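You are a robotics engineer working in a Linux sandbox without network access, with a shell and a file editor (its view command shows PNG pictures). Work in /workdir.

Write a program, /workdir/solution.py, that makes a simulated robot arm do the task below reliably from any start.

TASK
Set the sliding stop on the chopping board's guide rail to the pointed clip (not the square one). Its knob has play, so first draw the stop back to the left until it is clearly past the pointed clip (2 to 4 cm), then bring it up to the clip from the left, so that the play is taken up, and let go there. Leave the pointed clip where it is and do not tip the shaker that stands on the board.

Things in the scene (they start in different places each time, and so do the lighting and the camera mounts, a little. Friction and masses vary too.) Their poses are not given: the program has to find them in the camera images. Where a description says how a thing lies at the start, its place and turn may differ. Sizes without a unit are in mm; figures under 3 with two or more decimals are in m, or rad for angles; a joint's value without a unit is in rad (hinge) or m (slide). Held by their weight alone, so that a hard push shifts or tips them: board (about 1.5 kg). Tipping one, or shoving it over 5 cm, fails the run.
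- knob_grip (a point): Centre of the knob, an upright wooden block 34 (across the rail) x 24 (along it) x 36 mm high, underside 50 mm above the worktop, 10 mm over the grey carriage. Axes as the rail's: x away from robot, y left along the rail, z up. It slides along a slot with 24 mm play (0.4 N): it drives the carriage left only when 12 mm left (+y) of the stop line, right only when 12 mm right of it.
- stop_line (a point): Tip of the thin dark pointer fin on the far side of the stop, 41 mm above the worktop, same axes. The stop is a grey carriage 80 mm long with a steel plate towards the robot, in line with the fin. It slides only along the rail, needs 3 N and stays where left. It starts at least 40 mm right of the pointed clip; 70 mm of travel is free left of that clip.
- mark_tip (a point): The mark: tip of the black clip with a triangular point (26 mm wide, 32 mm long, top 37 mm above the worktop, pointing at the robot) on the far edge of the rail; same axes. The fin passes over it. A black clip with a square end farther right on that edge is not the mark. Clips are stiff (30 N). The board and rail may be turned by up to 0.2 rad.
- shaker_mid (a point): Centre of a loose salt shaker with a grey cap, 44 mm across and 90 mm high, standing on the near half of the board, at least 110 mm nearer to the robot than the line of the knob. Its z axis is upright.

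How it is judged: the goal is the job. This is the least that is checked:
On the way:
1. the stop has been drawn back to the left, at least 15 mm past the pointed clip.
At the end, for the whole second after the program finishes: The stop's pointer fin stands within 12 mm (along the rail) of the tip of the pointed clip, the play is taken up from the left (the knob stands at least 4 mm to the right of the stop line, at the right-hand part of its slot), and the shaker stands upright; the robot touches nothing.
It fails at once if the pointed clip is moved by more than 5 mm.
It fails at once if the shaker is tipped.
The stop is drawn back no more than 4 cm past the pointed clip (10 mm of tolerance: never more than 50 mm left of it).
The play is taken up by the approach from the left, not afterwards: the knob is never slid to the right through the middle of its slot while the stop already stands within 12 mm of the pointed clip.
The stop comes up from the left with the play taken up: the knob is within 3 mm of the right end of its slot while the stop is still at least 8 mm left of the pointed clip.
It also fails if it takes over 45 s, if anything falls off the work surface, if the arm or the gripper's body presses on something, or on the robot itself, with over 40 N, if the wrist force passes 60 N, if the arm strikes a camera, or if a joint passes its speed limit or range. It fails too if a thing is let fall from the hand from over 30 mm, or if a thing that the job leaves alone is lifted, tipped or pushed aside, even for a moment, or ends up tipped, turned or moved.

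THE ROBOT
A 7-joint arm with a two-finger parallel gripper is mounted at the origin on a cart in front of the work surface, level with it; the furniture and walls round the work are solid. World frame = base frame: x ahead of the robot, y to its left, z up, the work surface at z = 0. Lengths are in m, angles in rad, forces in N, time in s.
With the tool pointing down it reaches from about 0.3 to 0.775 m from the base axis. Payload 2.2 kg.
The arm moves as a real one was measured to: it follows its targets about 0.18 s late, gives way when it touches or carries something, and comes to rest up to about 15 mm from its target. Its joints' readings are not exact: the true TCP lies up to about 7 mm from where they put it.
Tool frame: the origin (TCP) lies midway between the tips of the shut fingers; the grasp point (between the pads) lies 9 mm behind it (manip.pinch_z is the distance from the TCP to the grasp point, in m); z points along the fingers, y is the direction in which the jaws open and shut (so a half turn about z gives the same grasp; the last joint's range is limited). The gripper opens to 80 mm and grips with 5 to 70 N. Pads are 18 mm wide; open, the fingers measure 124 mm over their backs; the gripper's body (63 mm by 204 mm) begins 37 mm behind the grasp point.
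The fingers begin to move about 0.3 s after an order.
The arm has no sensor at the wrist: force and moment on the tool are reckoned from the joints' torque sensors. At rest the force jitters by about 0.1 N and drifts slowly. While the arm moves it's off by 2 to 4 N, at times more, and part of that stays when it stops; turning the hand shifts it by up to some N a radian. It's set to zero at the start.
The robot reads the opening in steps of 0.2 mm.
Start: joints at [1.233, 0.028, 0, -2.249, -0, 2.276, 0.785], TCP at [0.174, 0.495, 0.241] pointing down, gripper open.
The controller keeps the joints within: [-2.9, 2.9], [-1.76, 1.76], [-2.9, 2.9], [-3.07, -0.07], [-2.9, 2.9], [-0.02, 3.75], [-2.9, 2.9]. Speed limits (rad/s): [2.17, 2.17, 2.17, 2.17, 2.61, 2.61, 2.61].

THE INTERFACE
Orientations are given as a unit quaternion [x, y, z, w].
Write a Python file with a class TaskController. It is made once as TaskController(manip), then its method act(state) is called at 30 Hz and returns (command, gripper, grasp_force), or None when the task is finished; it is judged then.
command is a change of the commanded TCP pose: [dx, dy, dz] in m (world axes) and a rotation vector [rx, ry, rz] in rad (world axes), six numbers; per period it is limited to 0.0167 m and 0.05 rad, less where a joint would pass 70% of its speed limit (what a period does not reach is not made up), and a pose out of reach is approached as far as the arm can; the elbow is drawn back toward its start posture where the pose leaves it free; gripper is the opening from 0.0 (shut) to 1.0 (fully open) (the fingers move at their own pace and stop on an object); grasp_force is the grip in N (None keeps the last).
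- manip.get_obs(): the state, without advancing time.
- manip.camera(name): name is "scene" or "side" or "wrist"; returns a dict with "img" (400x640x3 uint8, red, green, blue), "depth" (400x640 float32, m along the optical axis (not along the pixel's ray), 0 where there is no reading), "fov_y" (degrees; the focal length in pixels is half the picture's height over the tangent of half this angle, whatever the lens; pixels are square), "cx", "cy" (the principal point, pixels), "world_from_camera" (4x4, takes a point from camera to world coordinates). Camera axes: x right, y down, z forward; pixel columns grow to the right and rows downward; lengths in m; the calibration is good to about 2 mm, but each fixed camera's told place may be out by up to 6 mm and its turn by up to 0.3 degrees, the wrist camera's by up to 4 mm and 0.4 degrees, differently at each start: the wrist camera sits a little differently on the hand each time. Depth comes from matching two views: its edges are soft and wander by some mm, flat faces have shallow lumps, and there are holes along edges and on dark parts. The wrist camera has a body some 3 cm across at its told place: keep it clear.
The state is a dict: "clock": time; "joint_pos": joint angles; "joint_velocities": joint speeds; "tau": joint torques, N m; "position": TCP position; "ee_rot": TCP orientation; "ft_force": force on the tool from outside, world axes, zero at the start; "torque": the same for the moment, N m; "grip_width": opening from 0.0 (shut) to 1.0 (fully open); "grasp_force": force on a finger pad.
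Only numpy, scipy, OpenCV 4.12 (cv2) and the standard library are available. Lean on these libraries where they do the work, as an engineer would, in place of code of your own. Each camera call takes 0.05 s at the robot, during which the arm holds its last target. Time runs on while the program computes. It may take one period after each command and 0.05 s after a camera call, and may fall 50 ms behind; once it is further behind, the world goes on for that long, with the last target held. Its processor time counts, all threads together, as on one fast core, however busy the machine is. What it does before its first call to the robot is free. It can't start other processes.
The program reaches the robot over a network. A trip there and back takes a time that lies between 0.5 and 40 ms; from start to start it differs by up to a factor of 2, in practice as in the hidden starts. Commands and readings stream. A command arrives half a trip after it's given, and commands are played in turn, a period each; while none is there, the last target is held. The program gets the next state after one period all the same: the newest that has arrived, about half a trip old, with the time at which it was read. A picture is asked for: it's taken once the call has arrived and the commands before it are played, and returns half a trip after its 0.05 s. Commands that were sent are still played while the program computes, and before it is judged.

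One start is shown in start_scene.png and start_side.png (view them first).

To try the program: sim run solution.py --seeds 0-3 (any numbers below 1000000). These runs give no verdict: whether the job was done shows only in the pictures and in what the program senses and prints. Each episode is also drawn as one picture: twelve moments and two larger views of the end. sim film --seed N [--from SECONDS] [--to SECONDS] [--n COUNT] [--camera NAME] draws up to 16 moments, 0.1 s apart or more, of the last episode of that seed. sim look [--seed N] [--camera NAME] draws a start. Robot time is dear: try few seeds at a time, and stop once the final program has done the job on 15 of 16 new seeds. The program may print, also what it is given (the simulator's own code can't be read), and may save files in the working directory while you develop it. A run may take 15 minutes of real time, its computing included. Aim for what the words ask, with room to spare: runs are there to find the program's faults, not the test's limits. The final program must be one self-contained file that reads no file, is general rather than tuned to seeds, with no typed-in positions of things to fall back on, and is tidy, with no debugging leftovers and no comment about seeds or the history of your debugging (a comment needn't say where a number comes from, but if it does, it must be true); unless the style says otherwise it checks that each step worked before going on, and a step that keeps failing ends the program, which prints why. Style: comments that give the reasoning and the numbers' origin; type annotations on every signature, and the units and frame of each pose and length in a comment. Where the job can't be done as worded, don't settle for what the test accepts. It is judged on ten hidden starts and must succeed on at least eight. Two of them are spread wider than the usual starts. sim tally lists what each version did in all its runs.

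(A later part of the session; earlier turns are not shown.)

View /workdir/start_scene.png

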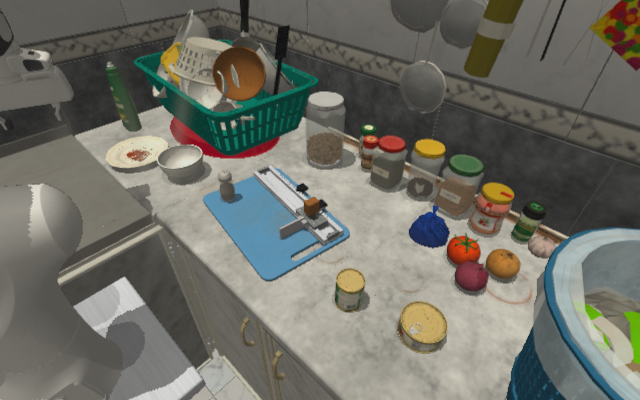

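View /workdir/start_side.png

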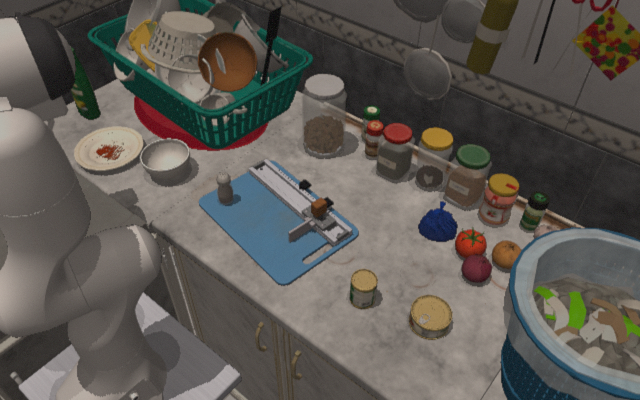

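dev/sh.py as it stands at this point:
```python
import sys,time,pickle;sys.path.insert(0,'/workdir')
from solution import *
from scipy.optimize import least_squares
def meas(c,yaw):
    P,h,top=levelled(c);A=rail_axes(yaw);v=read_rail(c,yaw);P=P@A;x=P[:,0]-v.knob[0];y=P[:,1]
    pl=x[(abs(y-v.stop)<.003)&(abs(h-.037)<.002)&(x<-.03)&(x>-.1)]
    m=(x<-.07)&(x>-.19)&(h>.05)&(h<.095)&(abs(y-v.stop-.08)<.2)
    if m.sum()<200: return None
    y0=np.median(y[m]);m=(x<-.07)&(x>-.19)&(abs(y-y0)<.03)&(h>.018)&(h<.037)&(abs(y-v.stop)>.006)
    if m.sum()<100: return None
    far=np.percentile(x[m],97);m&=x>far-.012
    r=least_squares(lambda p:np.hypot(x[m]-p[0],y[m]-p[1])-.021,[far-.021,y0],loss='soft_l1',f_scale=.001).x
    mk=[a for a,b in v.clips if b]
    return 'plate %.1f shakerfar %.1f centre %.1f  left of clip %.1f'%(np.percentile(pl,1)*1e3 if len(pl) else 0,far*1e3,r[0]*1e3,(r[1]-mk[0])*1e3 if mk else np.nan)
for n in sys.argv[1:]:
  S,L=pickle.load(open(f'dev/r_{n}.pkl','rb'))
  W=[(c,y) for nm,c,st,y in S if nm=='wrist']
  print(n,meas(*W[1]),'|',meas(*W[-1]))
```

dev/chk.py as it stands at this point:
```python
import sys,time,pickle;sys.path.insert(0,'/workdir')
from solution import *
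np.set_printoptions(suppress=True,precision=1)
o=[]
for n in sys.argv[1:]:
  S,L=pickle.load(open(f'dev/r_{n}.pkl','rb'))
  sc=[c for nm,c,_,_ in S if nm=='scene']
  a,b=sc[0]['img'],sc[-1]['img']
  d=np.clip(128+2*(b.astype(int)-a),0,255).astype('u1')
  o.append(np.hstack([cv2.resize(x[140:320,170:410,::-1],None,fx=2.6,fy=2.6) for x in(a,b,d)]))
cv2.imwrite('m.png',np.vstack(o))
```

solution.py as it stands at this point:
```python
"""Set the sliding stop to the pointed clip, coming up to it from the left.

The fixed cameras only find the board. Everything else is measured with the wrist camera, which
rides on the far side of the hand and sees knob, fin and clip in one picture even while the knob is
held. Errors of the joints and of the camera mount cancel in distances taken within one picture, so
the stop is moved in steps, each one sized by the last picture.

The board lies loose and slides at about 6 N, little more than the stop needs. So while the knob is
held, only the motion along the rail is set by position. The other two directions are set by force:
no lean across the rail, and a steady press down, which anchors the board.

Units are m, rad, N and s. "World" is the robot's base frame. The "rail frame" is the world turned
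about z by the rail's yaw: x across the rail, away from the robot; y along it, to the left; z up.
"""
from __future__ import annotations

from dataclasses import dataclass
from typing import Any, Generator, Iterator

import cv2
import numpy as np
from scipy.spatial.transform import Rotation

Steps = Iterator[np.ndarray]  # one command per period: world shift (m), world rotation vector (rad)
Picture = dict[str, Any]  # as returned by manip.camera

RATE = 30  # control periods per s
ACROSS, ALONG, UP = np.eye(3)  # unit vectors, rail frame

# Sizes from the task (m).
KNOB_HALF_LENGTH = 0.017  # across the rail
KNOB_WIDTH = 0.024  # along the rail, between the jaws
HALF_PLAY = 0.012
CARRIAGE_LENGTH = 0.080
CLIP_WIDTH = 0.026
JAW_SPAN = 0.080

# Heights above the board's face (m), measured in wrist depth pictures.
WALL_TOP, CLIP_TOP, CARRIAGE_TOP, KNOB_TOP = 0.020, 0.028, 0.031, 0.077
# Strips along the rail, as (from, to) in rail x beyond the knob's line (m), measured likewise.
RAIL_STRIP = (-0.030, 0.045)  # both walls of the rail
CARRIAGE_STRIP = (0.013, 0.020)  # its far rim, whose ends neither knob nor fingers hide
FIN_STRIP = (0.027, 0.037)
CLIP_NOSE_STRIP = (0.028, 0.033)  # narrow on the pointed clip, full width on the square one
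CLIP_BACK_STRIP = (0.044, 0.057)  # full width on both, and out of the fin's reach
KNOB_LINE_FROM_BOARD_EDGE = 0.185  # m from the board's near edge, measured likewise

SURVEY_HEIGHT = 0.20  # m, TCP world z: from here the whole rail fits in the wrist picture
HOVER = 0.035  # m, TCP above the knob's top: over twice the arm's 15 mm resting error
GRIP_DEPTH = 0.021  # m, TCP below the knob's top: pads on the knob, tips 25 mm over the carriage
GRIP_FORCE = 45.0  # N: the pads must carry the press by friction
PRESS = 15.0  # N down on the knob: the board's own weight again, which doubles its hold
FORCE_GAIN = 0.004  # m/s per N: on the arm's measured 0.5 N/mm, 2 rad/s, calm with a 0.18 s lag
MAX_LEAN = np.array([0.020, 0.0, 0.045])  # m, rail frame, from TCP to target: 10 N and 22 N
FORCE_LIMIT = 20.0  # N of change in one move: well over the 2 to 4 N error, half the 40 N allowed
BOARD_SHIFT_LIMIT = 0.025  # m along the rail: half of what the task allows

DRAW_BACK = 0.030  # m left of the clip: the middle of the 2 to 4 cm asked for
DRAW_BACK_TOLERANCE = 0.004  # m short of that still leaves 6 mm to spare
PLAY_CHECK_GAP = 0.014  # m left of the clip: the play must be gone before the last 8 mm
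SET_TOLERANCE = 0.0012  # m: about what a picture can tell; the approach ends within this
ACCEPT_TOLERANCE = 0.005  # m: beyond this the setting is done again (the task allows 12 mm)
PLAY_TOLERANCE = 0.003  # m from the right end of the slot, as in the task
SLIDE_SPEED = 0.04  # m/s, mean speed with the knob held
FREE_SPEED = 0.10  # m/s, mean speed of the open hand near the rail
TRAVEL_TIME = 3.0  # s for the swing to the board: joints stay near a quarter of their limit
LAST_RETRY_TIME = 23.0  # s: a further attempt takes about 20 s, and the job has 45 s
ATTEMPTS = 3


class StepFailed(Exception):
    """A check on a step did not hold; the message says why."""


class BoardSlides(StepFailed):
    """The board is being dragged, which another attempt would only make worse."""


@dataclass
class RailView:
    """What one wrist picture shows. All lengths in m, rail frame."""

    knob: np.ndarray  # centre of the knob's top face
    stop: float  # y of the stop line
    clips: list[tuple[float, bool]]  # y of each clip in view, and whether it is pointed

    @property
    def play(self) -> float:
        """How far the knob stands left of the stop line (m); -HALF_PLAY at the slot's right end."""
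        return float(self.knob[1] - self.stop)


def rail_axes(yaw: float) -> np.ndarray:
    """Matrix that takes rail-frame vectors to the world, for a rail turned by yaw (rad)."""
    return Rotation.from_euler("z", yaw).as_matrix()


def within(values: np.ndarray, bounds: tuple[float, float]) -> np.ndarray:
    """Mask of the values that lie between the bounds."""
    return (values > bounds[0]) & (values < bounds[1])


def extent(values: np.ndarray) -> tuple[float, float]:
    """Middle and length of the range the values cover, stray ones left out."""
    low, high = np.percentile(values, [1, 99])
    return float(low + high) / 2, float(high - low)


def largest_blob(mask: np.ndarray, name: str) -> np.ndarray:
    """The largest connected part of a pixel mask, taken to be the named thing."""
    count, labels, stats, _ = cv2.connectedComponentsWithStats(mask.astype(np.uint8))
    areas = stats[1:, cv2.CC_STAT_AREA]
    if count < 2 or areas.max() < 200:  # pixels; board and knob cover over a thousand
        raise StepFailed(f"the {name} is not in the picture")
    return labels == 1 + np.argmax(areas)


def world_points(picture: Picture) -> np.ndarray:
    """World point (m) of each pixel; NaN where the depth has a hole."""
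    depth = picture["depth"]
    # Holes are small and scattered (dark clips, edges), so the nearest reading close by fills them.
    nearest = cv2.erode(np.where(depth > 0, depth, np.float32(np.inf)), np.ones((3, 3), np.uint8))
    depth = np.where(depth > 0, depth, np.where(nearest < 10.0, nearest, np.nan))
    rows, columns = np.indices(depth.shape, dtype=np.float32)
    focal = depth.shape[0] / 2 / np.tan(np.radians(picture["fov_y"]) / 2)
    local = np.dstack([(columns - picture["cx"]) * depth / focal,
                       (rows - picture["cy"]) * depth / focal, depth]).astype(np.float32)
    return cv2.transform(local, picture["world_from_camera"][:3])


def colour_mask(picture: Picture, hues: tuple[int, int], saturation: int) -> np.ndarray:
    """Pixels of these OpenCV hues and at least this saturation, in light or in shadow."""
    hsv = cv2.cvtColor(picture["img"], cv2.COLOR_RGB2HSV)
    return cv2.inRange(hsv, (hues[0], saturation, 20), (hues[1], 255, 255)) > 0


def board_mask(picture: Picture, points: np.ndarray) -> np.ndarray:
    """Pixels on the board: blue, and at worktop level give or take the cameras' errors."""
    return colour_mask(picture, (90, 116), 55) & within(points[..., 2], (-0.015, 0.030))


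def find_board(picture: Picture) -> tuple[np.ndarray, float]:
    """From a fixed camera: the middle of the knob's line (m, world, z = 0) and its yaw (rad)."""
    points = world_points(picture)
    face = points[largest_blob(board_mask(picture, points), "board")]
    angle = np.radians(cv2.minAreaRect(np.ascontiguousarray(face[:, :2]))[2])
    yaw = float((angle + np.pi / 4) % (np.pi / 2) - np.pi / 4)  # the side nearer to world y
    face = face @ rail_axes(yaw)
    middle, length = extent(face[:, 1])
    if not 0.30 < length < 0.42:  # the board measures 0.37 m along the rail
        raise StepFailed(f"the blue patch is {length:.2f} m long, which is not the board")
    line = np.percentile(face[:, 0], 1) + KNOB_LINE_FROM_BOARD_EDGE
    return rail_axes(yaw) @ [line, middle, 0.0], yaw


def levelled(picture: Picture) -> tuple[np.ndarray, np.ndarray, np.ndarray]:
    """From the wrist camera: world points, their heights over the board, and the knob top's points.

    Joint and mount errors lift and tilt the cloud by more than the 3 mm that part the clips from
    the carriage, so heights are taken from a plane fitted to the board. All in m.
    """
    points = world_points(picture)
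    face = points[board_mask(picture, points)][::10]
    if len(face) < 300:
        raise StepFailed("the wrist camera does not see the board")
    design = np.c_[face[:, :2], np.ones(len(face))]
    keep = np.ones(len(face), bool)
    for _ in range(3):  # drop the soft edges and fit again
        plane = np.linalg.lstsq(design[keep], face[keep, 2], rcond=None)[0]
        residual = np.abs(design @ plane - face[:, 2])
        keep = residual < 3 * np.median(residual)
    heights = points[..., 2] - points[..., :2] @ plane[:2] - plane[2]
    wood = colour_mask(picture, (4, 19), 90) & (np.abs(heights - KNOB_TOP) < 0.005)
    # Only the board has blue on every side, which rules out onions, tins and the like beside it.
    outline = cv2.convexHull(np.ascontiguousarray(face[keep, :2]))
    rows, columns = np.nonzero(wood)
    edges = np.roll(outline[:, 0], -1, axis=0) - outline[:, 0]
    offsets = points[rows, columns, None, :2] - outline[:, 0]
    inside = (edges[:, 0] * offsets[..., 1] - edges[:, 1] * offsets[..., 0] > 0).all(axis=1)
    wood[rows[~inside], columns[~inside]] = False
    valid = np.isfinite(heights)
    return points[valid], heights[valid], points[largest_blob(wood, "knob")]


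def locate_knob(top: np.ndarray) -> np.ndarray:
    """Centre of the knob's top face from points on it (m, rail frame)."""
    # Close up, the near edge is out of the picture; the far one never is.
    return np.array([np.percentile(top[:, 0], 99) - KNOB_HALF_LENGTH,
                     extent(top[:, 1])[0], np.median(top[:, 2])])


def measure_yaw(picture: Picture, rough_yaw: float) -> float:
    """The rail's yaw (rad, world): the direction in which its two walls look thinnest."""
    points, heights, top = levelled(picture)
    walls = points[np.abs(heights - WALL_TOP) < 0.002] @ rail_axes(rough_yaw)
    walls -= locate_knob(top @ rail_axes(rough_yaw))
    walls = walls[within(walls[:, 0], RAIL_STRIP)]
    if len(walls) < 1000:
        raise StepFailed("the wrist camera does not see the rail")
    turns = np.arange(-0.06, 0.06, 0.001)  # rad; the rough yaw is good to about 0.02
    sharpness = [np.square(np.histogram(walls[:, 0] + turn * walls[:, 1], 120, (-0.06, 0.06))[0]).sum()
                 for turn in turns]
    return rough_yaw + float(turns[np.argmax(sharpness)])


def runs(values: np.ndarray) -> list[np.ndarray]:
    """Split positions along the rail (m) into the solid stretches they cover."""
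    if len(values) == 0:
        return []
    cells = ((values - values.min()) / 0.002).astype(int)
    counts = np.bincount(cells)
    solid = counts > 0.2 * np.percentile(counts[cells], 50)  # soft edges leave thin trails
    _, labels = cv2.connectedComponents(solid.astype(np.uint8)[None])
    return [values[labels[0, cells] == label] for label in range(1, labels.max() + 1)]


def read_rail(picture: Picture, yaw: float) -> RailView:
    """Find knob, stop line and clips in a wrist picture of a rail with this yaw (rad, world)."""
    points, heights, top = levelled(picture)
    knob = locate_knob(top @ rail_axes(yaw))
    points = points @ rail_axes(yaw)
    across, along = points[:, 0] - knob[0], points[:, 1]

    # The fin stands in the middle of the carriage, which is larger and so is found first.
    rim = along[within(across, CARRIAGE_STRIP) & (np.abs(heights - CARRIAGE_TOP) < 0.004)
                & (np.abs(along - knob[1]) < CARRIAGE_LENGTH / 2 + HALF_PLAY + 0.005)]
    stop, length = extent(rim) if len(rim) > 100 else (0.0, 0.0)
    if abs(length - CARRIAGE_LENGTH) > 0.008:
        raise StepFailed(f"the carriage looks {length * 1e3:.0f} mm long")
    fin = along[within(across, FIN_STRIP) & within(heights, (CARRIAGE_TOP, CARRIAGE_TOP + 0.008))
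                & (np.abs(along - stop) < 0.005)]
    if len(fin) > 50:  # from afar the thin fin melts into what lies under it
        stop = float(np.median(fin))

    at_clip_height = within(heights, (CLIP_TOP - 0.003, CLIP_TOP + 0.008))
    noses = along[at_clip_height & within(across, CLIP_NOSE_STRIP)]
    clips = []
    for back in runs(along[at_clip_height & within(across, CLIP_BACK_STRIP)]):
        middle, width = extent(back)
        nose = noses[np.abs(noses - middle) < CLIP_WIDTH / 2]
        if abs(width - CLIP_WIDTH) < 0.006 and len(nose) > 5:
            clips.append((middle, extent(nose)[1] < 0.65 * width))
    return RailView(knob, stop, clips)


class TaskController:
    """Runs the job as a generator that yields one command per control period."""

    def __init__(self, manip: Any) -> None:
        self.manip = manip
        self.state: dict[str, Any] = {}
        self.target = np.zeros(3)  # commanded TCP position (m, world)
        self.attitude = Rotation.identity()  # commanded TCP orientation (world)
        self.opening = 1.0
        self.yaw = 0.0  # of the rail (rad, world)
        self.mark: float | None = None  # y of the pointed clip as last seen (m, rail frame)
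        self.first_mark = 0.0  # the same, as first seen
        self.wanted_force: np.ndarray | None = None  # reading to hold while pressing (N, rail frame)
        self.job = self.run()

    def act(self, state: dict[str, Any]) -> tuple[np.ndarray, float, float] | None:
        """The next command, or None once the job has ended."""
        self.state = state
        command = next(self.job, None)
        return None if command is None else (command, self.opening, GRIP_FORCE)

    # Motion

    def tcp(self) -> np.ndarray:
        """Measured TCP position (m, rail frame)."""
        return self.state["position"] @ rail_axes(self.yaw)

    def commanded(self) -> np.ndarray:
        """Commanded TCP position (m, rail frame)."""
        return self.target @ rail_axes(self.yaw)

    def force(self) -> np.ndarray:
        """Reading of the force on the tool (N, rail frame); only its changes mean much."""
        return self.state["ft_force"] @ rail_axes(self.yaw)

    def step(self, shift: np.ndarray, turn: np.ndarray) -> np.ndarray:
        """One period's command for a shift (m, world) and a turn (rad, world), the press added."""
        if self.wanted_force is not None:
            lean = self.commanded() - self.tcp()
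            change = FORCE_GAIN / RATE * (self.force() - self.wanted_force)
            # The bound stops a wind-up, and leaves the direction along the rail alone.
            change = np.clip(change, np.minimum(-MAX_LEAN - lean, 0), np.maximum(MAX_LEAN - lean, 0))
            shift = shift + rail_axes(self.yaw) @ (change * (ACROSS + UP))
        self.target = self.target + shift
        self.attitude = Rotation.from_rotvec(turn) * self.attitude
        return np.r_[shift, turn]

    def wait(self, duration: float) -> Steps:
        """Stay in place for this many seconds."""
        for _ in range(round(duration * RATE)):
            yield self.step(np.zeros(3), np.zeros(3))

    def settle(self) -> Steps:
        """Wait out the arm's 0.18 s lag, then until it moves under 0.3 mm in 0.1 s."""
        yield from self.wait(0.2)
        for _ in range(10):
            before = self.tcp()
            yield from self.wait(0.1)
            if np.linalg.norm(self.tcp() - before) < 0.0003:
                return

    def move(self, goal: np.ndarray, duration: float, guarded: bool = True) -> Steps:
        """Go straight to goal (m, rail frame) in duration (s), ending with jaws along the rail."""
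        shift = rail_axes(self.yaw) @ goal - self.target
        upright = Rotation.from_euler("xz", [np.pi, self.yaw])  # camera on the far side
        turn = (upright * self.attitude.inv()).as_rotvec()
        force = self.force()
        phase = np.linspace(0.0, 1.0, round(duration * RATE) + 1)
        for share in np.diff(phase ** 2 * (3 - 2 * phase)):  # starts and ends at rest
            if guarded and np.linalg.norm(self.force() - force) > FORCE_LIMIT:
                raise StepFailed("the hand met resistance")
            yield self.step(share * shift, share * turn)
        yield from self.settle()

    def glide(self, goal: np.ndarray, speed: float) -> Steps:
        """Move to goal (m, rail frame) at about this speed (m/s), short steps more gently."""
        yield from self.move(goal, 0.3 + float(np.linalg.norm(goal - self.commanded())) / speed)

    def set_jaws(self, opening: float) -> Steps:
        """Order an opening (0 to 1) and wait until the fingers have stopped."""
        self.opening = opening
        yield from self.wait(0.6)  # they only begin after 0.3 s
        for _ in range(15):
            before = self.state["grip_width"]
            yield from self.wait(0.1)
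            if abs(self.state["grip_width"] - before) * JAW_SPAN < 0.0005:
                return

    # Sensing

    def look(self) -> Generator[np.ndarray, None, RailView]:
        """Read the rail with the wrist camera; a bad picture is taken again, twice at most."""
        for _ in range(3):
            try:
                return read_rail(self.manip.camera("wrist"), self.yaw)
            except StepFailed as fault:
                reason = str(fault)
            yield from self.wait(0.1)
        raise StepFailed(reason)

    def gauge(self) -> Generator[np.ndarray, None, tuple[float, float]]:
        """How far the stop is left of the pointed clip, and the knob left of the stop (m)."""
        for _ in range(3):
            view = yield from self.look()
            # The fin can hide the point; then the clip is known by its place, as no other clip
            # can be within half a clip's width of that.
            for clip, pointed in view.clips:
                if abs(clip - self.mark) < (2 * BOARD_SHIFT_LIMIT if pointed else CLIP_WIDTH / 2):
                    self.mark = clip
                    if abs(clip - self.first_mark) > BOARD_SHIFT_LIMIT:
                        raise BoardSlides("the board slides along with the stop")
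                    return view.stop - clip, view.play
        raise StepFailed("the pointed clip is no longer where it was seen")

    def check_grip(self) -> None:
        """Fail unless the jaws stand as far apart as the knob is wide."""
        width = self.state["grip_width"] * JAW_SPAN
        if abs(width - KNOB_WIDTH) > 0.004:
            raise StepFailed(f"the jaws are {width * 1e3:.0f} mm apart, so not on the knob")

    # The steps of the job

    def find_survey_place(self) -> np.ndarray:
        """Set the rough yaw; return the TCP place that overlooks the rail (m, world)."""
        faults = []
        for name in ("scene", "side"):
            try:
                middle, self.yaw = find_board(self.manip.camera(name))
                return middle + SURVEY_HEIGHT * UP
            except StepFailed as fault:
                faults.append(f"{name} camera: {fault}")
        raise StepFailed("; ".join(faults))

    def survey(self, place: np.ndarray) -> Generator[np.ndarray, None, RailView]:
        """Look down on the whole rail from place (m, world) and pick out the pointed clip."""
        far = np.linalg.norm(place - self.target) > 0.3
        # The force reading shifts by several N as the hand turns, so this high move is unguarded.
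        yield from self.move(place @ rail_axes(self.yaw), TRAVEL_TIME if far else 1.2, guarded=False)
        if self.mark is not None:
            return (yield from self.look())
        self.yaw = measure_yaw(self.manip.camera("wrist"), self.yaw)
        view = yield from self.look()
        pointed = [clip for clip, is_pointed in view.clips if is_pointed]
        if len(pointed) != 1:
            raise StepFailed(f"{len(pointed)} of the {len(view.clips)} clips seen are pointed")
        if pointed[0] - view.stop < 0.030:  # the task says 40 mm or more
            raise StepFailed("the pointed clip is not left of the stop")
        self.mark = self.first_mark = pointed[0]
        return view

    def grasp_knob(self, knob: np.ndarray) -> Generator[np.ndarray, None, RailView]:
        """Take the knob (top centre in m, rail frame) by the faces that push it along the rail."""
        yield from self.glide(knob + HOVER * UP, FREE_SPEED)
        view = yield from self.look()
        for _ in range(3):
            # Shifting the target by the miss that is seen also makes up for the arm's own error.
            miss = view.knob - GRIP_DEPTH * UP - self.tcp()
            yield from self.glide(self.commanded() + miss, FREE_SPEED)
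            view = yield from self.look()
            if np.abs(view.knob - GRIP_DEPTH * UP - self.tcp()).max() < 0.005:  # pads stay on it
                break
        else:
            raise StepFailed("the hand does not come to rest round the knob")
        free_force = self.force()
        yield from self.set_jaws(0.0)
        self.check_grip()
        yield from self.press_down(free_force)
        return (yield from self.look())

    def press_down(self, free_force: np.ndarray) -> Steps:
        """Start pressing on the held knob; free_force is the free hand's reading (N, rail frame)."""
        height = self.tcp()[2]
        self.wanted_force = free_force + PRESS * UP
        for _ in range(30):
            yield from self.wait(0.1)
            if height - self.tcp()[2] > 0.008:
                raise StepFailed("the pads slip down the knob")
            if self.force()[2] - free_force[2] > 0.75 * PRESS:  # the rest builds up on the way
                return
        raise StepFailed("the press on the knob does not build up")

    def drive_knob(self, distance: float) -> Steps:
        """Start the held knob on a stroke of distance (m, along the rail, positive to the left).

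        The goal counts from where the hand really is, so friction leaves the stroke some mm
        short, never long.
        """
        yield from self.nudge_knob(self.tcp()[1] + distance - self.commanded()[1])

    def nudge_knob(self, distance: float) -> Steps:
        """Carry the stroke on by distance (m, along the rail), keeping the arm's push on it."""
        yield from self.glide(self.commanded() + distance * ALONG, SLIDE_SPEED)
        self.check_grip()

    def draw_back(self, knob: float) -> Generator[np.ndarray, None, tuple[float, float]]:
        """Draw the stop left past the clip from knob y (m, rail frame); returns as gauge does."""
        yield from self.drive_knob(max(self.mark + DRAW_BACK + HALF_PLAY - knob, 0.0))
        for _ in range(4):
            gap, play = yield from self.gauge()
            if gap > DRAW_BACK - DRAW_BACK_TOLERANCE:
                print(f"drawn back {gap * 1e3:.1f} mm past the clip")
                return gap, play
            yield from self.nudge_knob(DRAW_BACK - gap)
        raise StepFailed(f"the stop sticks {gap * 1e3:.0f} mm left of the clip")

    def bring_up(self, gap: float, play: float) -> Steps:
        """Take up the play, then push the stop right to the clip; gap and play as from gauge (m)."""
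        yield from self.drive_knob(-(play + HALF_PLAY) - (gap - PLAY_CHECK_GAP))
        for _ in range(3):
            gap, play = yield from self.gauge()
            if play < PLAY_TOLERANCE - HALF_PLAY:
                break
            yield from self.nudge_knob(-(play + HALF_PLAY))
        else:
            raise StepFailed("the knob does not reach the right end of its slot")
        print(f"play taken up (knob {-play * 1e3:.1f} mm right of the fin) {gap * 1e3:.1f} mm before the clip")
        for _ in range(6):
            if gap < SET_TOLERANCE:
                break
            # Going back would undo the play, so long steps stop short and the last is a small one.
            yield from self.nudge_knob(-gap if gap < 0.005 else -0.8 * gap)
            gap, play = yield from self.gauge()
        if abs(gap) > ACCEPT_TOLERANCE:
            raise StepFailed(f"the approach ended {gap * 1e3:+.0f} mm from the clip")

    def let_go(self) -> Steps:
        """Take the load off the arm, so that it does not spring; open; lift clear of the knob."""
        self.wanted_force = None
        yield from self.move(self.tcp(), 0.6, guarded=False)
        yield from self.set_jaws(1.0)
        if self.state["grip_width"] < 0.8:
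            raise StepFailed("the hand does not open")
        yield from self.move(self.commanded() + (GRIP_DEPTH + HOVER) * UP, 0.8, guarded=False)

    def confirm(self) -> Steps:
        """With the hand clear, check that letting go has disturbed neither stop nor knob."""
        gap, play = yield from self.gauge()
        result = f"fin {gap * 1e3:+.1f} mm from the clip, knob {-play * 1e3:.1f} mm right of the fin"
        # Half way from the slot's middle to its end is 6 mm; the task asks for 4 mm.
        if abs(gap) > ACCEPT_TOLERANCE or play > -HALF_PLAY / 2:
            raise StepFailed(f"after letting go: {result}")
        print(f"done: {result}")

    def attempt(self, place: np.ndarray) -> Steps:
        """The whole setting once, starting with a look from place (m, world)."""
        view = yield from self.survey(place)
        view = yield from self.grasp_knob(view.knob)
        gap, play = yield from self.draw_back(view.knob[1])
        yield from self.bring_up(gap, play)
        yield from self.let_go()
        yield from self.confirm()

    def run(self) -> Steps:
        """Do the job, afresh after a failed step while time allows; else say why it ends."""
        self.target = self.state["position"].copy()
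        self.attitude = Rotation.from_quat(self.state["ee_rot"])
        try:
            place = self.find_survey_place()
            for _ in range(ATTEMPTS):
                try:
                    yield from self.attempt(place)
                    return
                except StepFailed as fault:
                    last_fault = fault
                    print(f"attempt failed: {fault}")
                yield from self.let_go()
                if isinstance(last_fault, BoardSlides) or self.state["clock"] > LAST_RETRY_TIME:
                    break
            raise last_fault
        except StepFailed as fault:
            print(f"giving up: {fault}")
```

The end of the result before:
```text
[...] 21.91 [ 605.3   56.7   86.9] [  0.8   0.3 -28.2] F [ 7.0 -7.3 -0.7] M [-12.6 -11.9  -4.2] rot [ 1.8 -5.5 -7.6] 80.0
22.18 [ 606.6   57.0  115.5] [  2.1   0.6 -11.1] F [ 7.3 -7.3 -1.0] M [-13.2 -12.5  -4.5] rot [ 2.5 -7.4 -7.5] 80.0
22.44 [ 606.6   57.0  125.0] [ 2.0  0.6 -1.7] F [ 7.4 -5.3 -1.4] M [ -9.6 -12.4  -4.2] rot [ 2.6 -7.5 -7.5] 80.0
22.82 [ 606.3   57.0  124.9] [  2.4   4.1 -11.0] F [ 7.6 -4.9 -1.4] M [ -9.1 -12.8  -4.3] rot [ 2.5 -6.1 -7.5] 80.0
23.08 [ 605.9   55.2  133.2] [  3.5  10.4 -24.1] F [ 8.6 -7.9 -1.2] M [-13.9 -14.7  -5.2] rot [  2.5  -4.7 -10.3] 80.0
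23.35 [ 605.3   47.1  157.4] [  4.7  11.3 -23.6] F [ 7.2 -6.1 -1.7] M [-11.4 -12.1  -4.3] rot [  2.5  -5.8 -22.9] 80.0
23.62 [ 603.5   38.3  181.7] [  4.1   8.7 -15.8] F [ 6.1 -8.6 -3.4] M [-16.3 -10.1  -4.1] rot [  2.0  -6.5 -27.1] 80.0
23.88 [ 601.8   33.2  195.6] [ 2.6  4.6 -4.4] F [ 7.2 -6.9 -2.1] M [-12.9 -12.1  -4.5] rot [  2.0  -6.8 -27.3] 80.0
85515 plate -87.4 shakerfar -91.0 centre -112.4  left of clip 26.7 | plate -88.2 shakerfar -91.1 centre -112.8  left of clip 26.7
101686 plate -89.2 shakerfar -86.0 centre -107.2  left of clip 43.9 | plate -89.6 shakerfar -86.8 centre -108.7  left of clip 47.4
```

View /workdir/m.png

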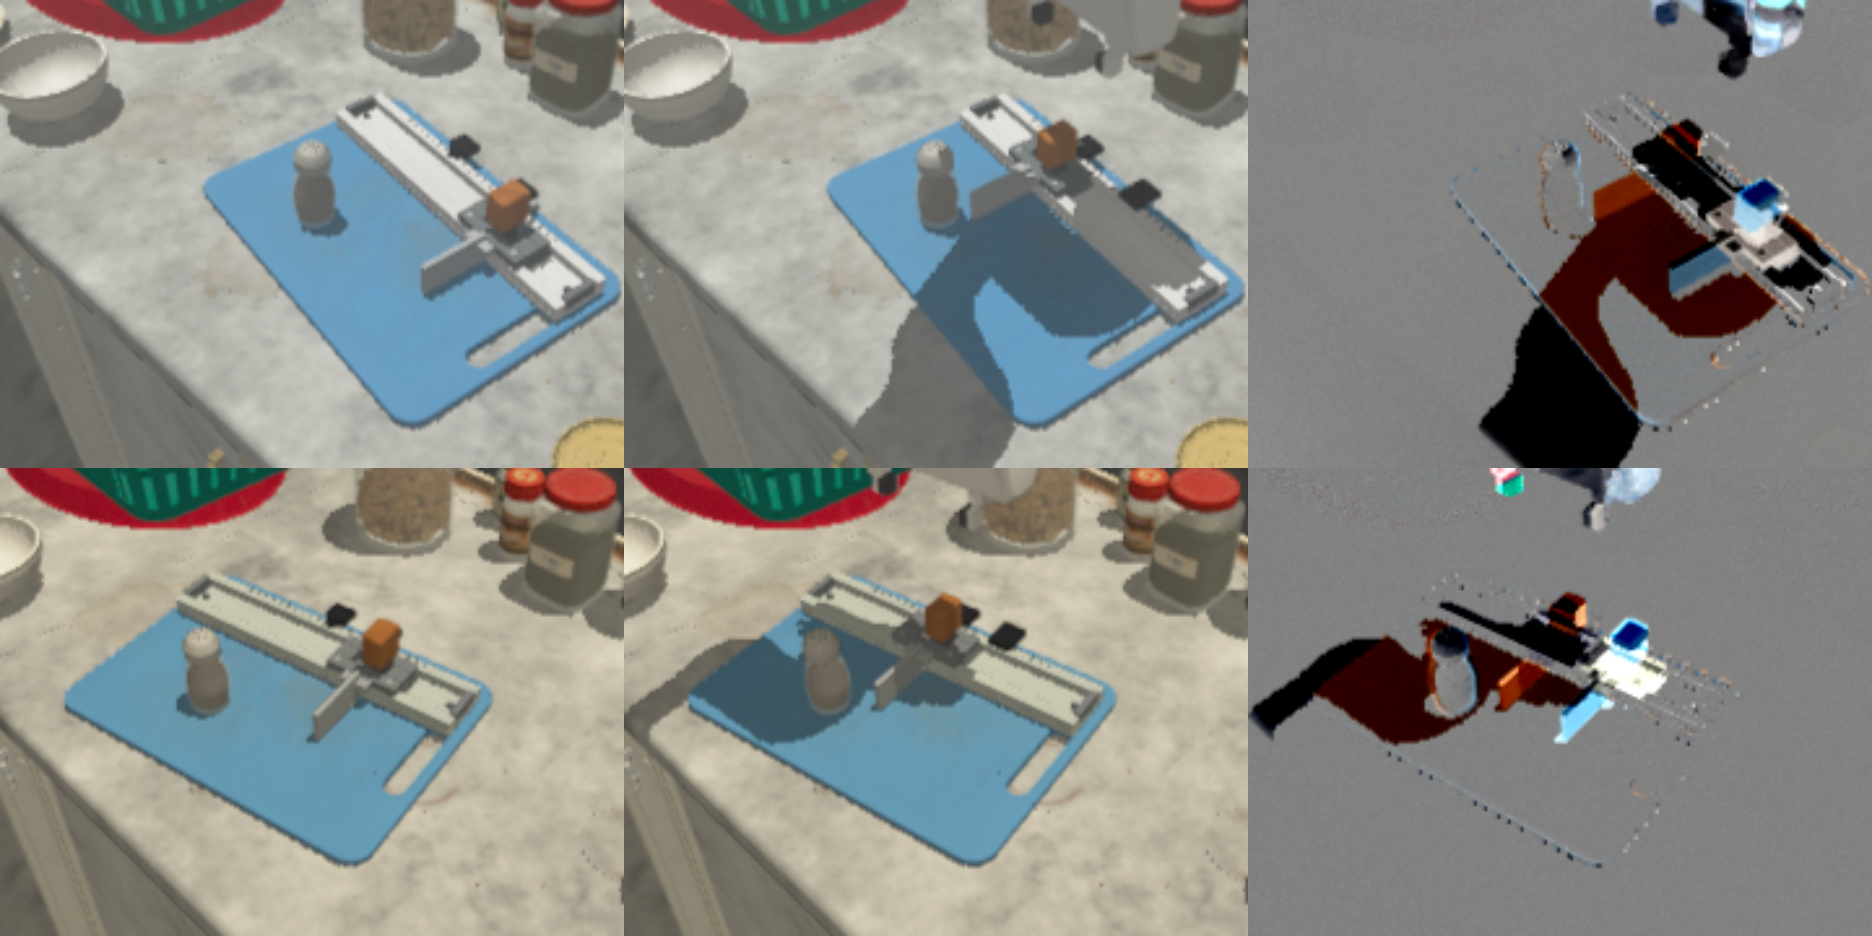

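```bash
cd /workdir; python3 - <<'E'
s=open('solution.py').read()
def rep(a,b):
    global s
    assert s.count(a)==1,a
    s=s.replace(a,b)
rep('''KNOB_LINE_FROM''' + '''_BOARD_EDGE = 0.185''','''PLATE_STRIP = (-0.093, -0.060)  # swept by the end of the steel plate (90 mm long), and 3 mm more
PLATE_HEIGHTS = (0.010, 0.040)  # m above the board, clear of the lumps in its face
KNOB_LINE_FROM_BOARD_EDGE = 0.185''')
rep('''DRAW_BACK_TOLERANCE = 0.004  # m short of that still leaves 6 mm to spare
''','''LEAST_DRAW_BACK = 0.023  # m: used when the shaker stands in the way of the stop's plate
DRAW_BACK_TOLERANCE = 0.0015  # m short of the goal, which still leaves it over 2 cm
PLATE_CLEARANCE = 0.004  # m from the stop line to the shaker: half the plate, and 2 mm of air
''')
rep('''whether it is pointed
''','''whether it is pointed
    obstacles: np.ndarray  # y of the points that stand in the path of the stop's plate
''')
rep('''    return RailView(knob, stop, clips)
''','''    in_path = within(across, PLATE_STRIP) & within(heights, PLATE_HEIGHTS)
    return RailView(knob, stop, clips, along[in_path & (along > stop + 0.020)])  # not the plate itself


def choose_draw_back(view: RailView, mark: float) -> float:
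    """How far (m) to go past the clip at rail y = mark (m), sparing the shaker where possible."""
    if len(view.obstacles) < 20:  # stray points only
        return DRAW_BACK
    room = float(np.percentile(view.obstacles, 3)) - mark - PLATE_CLEARANCE
    if room < LEAST_DRAW_BACK:
        print("the shaker stands at the edge of the plate's path and may be brushed")
    return float(np.clip(room, LEAST_DRAW_BACK, DRAW_BACK))
''')
rep('''        self.wanted_force: np''','''        self.draw = DRAW_BACK  # how far past the clip the stop is to go (m)
        self.wanted_force: np''')
rep('''= pointed[0]
''','''= pointed[0]
        self.draw = choose_draw_back(view, self.mark)
''')
rep("self.mark + DRAW_BACK + HALF","self.mark + self.draw + HALF")
rep("gap > DRAW_BACK - DRAW","gap > self.draw - DRAW")
rep("nudge_knob(DRAW_BACK - gap)","nudge_knob(self.draw - gap)")
rep('''        for _ in range(4):
            gap, play''','''        for _ in range(5):
            gap, play''')
rep("np.array([0.020, 0.0, 0.045])  # m, rail frame, from TCP to target: 10 N and 22 N","np.array([0.025, 0.0, 0.045])  # m, rail frame, from TCP to target: about 12 N and 22 N")
open('solution.py','w').write(s)
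E
cat solution.py dev/wrap.txt > dev/run.py; sim run dev/run.py --seeds 1,3-7 | tee dev/out.txt; D=$(grep dump dev/out.txt | awk '{print $2}'); python3 dev/sh.py $D; python3 dev/chk.py $D; python3 -c "
import cv2;a=cv2.imread('m.png');h=a.shape[0]//2;import numpy as np;cv2.imwrite('m.png',np.hstack([a[:h,624:],a[h:,624:]])[::1])"
```

View /workdir/m.png

```text
seed 1: ran (23.84 s)
  peaks (forces smoothed over 0.04 s; joint_speed as a share of its limit): {'wrist_N': 18.22, 'joint_speed': 0.18}
  printed:
      t9.2 grasp [-0.7  1.6 21.1] knob [ 0.557 -0.128  0.089] gap -70 play -12.0 yaw 0.178
      t12.8 gap 11.9 play 11.8 mark -42.5 [ 15.1 -10.1  18.9] [-0.1 -1.9  1.2]
      t13.8 gap 26.3 play 11.9 mark -42.6 [13.2 -9.4 20.7] [ 0.7 -2.4 -2.2]
    drawn back 26.3 mm past the clip
      t15.7 gap 23.8 play -12.1 mark -43.3 [ 9.9  8.8 31.4] [-0.1  3.2 -1. ]
    play taken up (knob 12.1 mm right of the fin) 23.8 mm before the clip
      t16.8 gap 4.3 play -11.8 mark -43.3 [ 7.8  8.6 30. ] [0.  4.3 1.9]
      t17.6 gap 1.1 play -12.0 mark -43.5 [ 4.5  9.4 29.5] [ 1.   4.6 -0.4]
      t20.8 gap 0.6 play -11.2 mark -44.8 [ 2.6  0.3 -2.2] None
    done: fin +0.6 mm from the clip, knob 11.2 mm right of the fin
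      end t20.8
    dump 101686
seed 3: ran (25.31 s)
  peaks (forces smoothed over 0.04 s; joint_speed as a share of its limit): {'wrist_N': 20.93, 'joint_speed': 0.2}
  printed:
    the shaker stands at the edge of the plate's path and may be brushed
      t9.5 grasp [-0.2 -1.5 20.6] knob [ 0.593 -0.079  0.091] gap -99 play -1.0 yaw 0.033
      t13.6 gap 9.0 play 11.8 mark 25.7 [  3.6 -10.   31.7] [ 0.4 -2.8  0. ]
      t14.6 gap 23.6 play 11.8 mark 25.8 [ 3.4 -9.3 30.3] [-1.2 -3.1  0.4]
    drawn back 23.6 mm past the clip
      t16.4 gap 22.4 play -11.9 mark 25.4 [15.2  8.  22.6] [-0.6  2.2 -1. ]
    play taken up (knob 11.9 mm right of the fin) 22.4 mm before the clip
      t17.5 gap 6.5 play -11.8 mark 24.8 [15.6  9.5 20.9] [-0.6  5.4  0.5]
      t18.4 gap 1.7 play -11.9 mark 24.8 [14.2  9.8 20. ] [2.4 2.2 0.6]
      t19.1 gap 0.3 play -11.9 mark 24.7 [ 9.1 10.  19.8] [ 1.1  2.9 -0.2]
      t22.3 gap -0.2 play -11.5 mark 24.1 [ 2.1  0.5 -1.8] None
    done: fin -0.2 mm from the clip, knob 11.5 mm right of the fin
      end t22.3
    dump 90403
seed 4: ran (23.97 s)
  peaks (forces smoothed over 0.04 s; joint_speed as a share of its limit): {'wrist_N': 20.45, 'joint_speed': 0.18}
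  printed:
      t9.1 grasp [ 0.6 -1.3 22.3] knob [0.582 0.104 0.086] gap -79 play 5.0 yaw -0.157
      t12.7 gap 18.3 play 11.8 mark 181.1 [ 5.9 -8.7 29.7] [-0.5 -3.1  0.2]
      t13.8 gap 29.5 play 12.0 mark 181.6 [ 6.2 -8.6 29.5] [-0.1 -3.  -0.3]
    drawn back 29.5 mm past the clip
      t15.7 gap 27.8 play -11.7 mark 180.8 [15.4 13.4 24.5] [ 0.   2.7 -0. ]
    play taken up (knob 11.7 mm right of the fin) 27.8 mm before the clip
      t16.9 gap 4.9 play -11.7 mark 180.3 [16.7 12.1 24. ] [ 0.4  1.5 -0.2]
      t17.8 gap 0.8 play -11.8 mark 180.0 [15.5 12.6 23.7] [0.8 4.  0. ]
      t21.0 gap 0.4 play -11.6 mark 179.2 [ 2.   1.3 -1.8] None
    done: fin +0.4 mm from the clip, knob 11.6 mm right of the fin
      end t21.0
    dump 96891
seed 5: ran (24.6 s)
  peaks (forces smoothed over 0.04 s; joint_speed as a share of its limit): {'wrist_N': 21.08, 'joint_speed': 0.22}
  printed:
    the shaker stands at the edge of the plate's path and may be brushed
      t9.1 grasp [-0.7 -2.2 21.2] knob [ 0.569 -0.069  0.086] gap -95 play 6.3 yaw -0.090
      t12.9 gap 9.5 play 12.0 mark 23.2 [ 2.  -9.3 26.9] [ 0.9 -2.9  0.7]
      t13.9 gap 23.4 play 11.8 mark 23.4 [-1.1 -8.7 27.5] [ 1.1 -2.2  0. ]
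    drawn back 23.4 mm past the clip
      t15.7 gap 22.8 play -11.8 mark 22.5 [10.7  7.9 19.8] [ 0.4  4.9 -1.9]
    play taken up (knob 11.8 mm right of the fin) 22.8 mm before the clip
      t16.8 gap 6.2 play -11.6 mark 22.3 [10.7  9.5 18.2] [-0.6  5.9  1.5]
      t17.6 gap 1.6 play -11.5 mark 22.2 [11.5  9.8 18.9] [-0.5  5.7 -1.9]
      t18.4 gap 0.4 play -11.9 mark 22.2 [12.9  9.9 20.4] [-0.7  5.2  0.5]
      t21.6 gap 0.5 play -11.8 mark 21.3 [ 2.6  0.7 -2. ] None
    done: fin +0.5 mm from the clip, knob 11.8 mm right of the fin
      end t21.6
    dump 92417
seed 6: ran (23.91 s)
  peaks (forces smoothed over 0.04 s; joint_speed as a share of its limit): {'wrist_N': 21.68, 'joint_speed': 0.23}
  printed:
    the shaker stands at the edge of the plate's path and may be brushed
      t8.8 grasp [ 2.1 -2.6 21.4] knob [0.639 0.006 0.092] gap -64 play -4.7 yaw -0.048
      t12.1 gap 10.0 play 12.0 mark 78.1 [ 2.1 -9.  29.8] [-0.7 -4.4 -0.1]
      t13.1 gap 22.7 play 12.0 mark 78.4 [ 1.7 -9.  31.3] [-0.2 -3.8 -1. ]
    drawn back 22.7 mm past the clip
      t14.8 gap 22.2 play -11.5 mark 77.4 [14.6  7.5 23.4] [-0.5  1.7  0.9]
    play taken up (knob 11.5 mm right of the fin) 22.2 mm before the clip
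      t16.0 gap 7.3 play -11.4 mark 77.0 [11.8 10.1 24.8] [ 1.8  3.6 -2.1]
      t16.9 gap 2.2 play -11.3 mark 76.9 [11.4 10.8 25.5] [-0.3  1.4  0.2]
      t17.7 gap 0.3 play -11.4 mark 76.7 [12.3 10.8 25.6] [-0.7  3.  -1.1]
      t20.9 gap 0.3 play -11.4 mark 75.9 [ 1.8  0.8 -1.4] None
    done: fin +0.3 mm from the clip, knob 11.4 mm right of the fin
      end t20.9
    dump 103241
seed 7: ran (24.07 s)
  peaks (forces smoothed over 0.04 s; joint_speed as a share of its limit): {'wrist_N': 21.57, 'joint_speed': 0.19}
  printed:
      t8.8 grasp [ 2.  -0.  21.5] knob [0.58  0.035 0.09 ] gap -101 play 8.1 yaw -0.106
      t12.8 gap 17.2 play 11.9 mark 131.8 [ 5.4 -8.4 30.5] [ 0.  -1.4  0.4]
      t13.8 gap 30.1 play 11.8 mark 132.0 [ 5.1 -8.2 29.9] [-0.8 -3.3 -0.2]
    drawn back 30.1 mm past the clip
      t15.8 gap 27.9 play -11.9 mark 131.3 [16.2 13.2 24.1] [-0.4  2.7  0.2]
    play taken up (knob 11.9 mm right of the fin) 27.9 mm before the clip
      t17.0 gap 4.8 play -11.7 mark 131.0 [15.8 12.2 25.6] [ 1.   3.1 -0.6]
      t17.9 gap 0.3 play -11.8 mark 131.0 [15.4 12.6 25.5] [-0.6  4.7 -0.5]
      t21.1 gap 0.8 play -11.2 mark 129.1 [ 2.   1.  -1.9] None
    done: fin +0.8 mm from the clip, knob 11.2 mm right of the fin
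      end t21.1
    dump 71584
seed 1 drawn, picture: /workdir/pics/film_14_1.png
seed 3 drawn, picture: /workdir/pics/film_14_3.png
seed 4 drawn, picture: /workdir/pics/film_14_4.png
seed 5 drawn, picture: /workdir/pics/film_14_5.png
seed 6 drawn, picture: /workdir/pics/film_14_6.png
seed 7 drawn, picture: /workdir/pics/film_14_7.png
6 run
101686 plate -89.2 shakerfar -86.0 centre -107.2  left of clip 43.9 | plate -90.0 shakerfar -85.4 centre -107.1  left of clip 44.7
90403 plate -90.4 shakerfar -71.9 centre -93.2  left of clip 3.8 | plate -88.9 shakerfar -74.5 centre -96.0  left of clip 46.6
96891 plate -88.8 shakerfar -126.2 centre -149.7  left of clip -66.8 | plate -88.2 shakerfar -124.3 centre -149.1  left of clip -67.5
92417 plate -88.8 shakerfar -85.0 centre -106.1  left of clip -8.2 | plate -94.7 shakerfar -93.8 centre -114.0  left of clip 1.5
103241 plate -88.4 shakerfar -70.7 centre -77.5  left of clip 35.5 | plate -87.1 shakerfar -70.5 centre -77.2  left of clip 47.7
71584 plate -89.7 shakerfar -101.6 centre -123.2  left of clip 105.5 | plate -88.5 shakerfar -101.3 centre -122.4  left of clip 106.0
```

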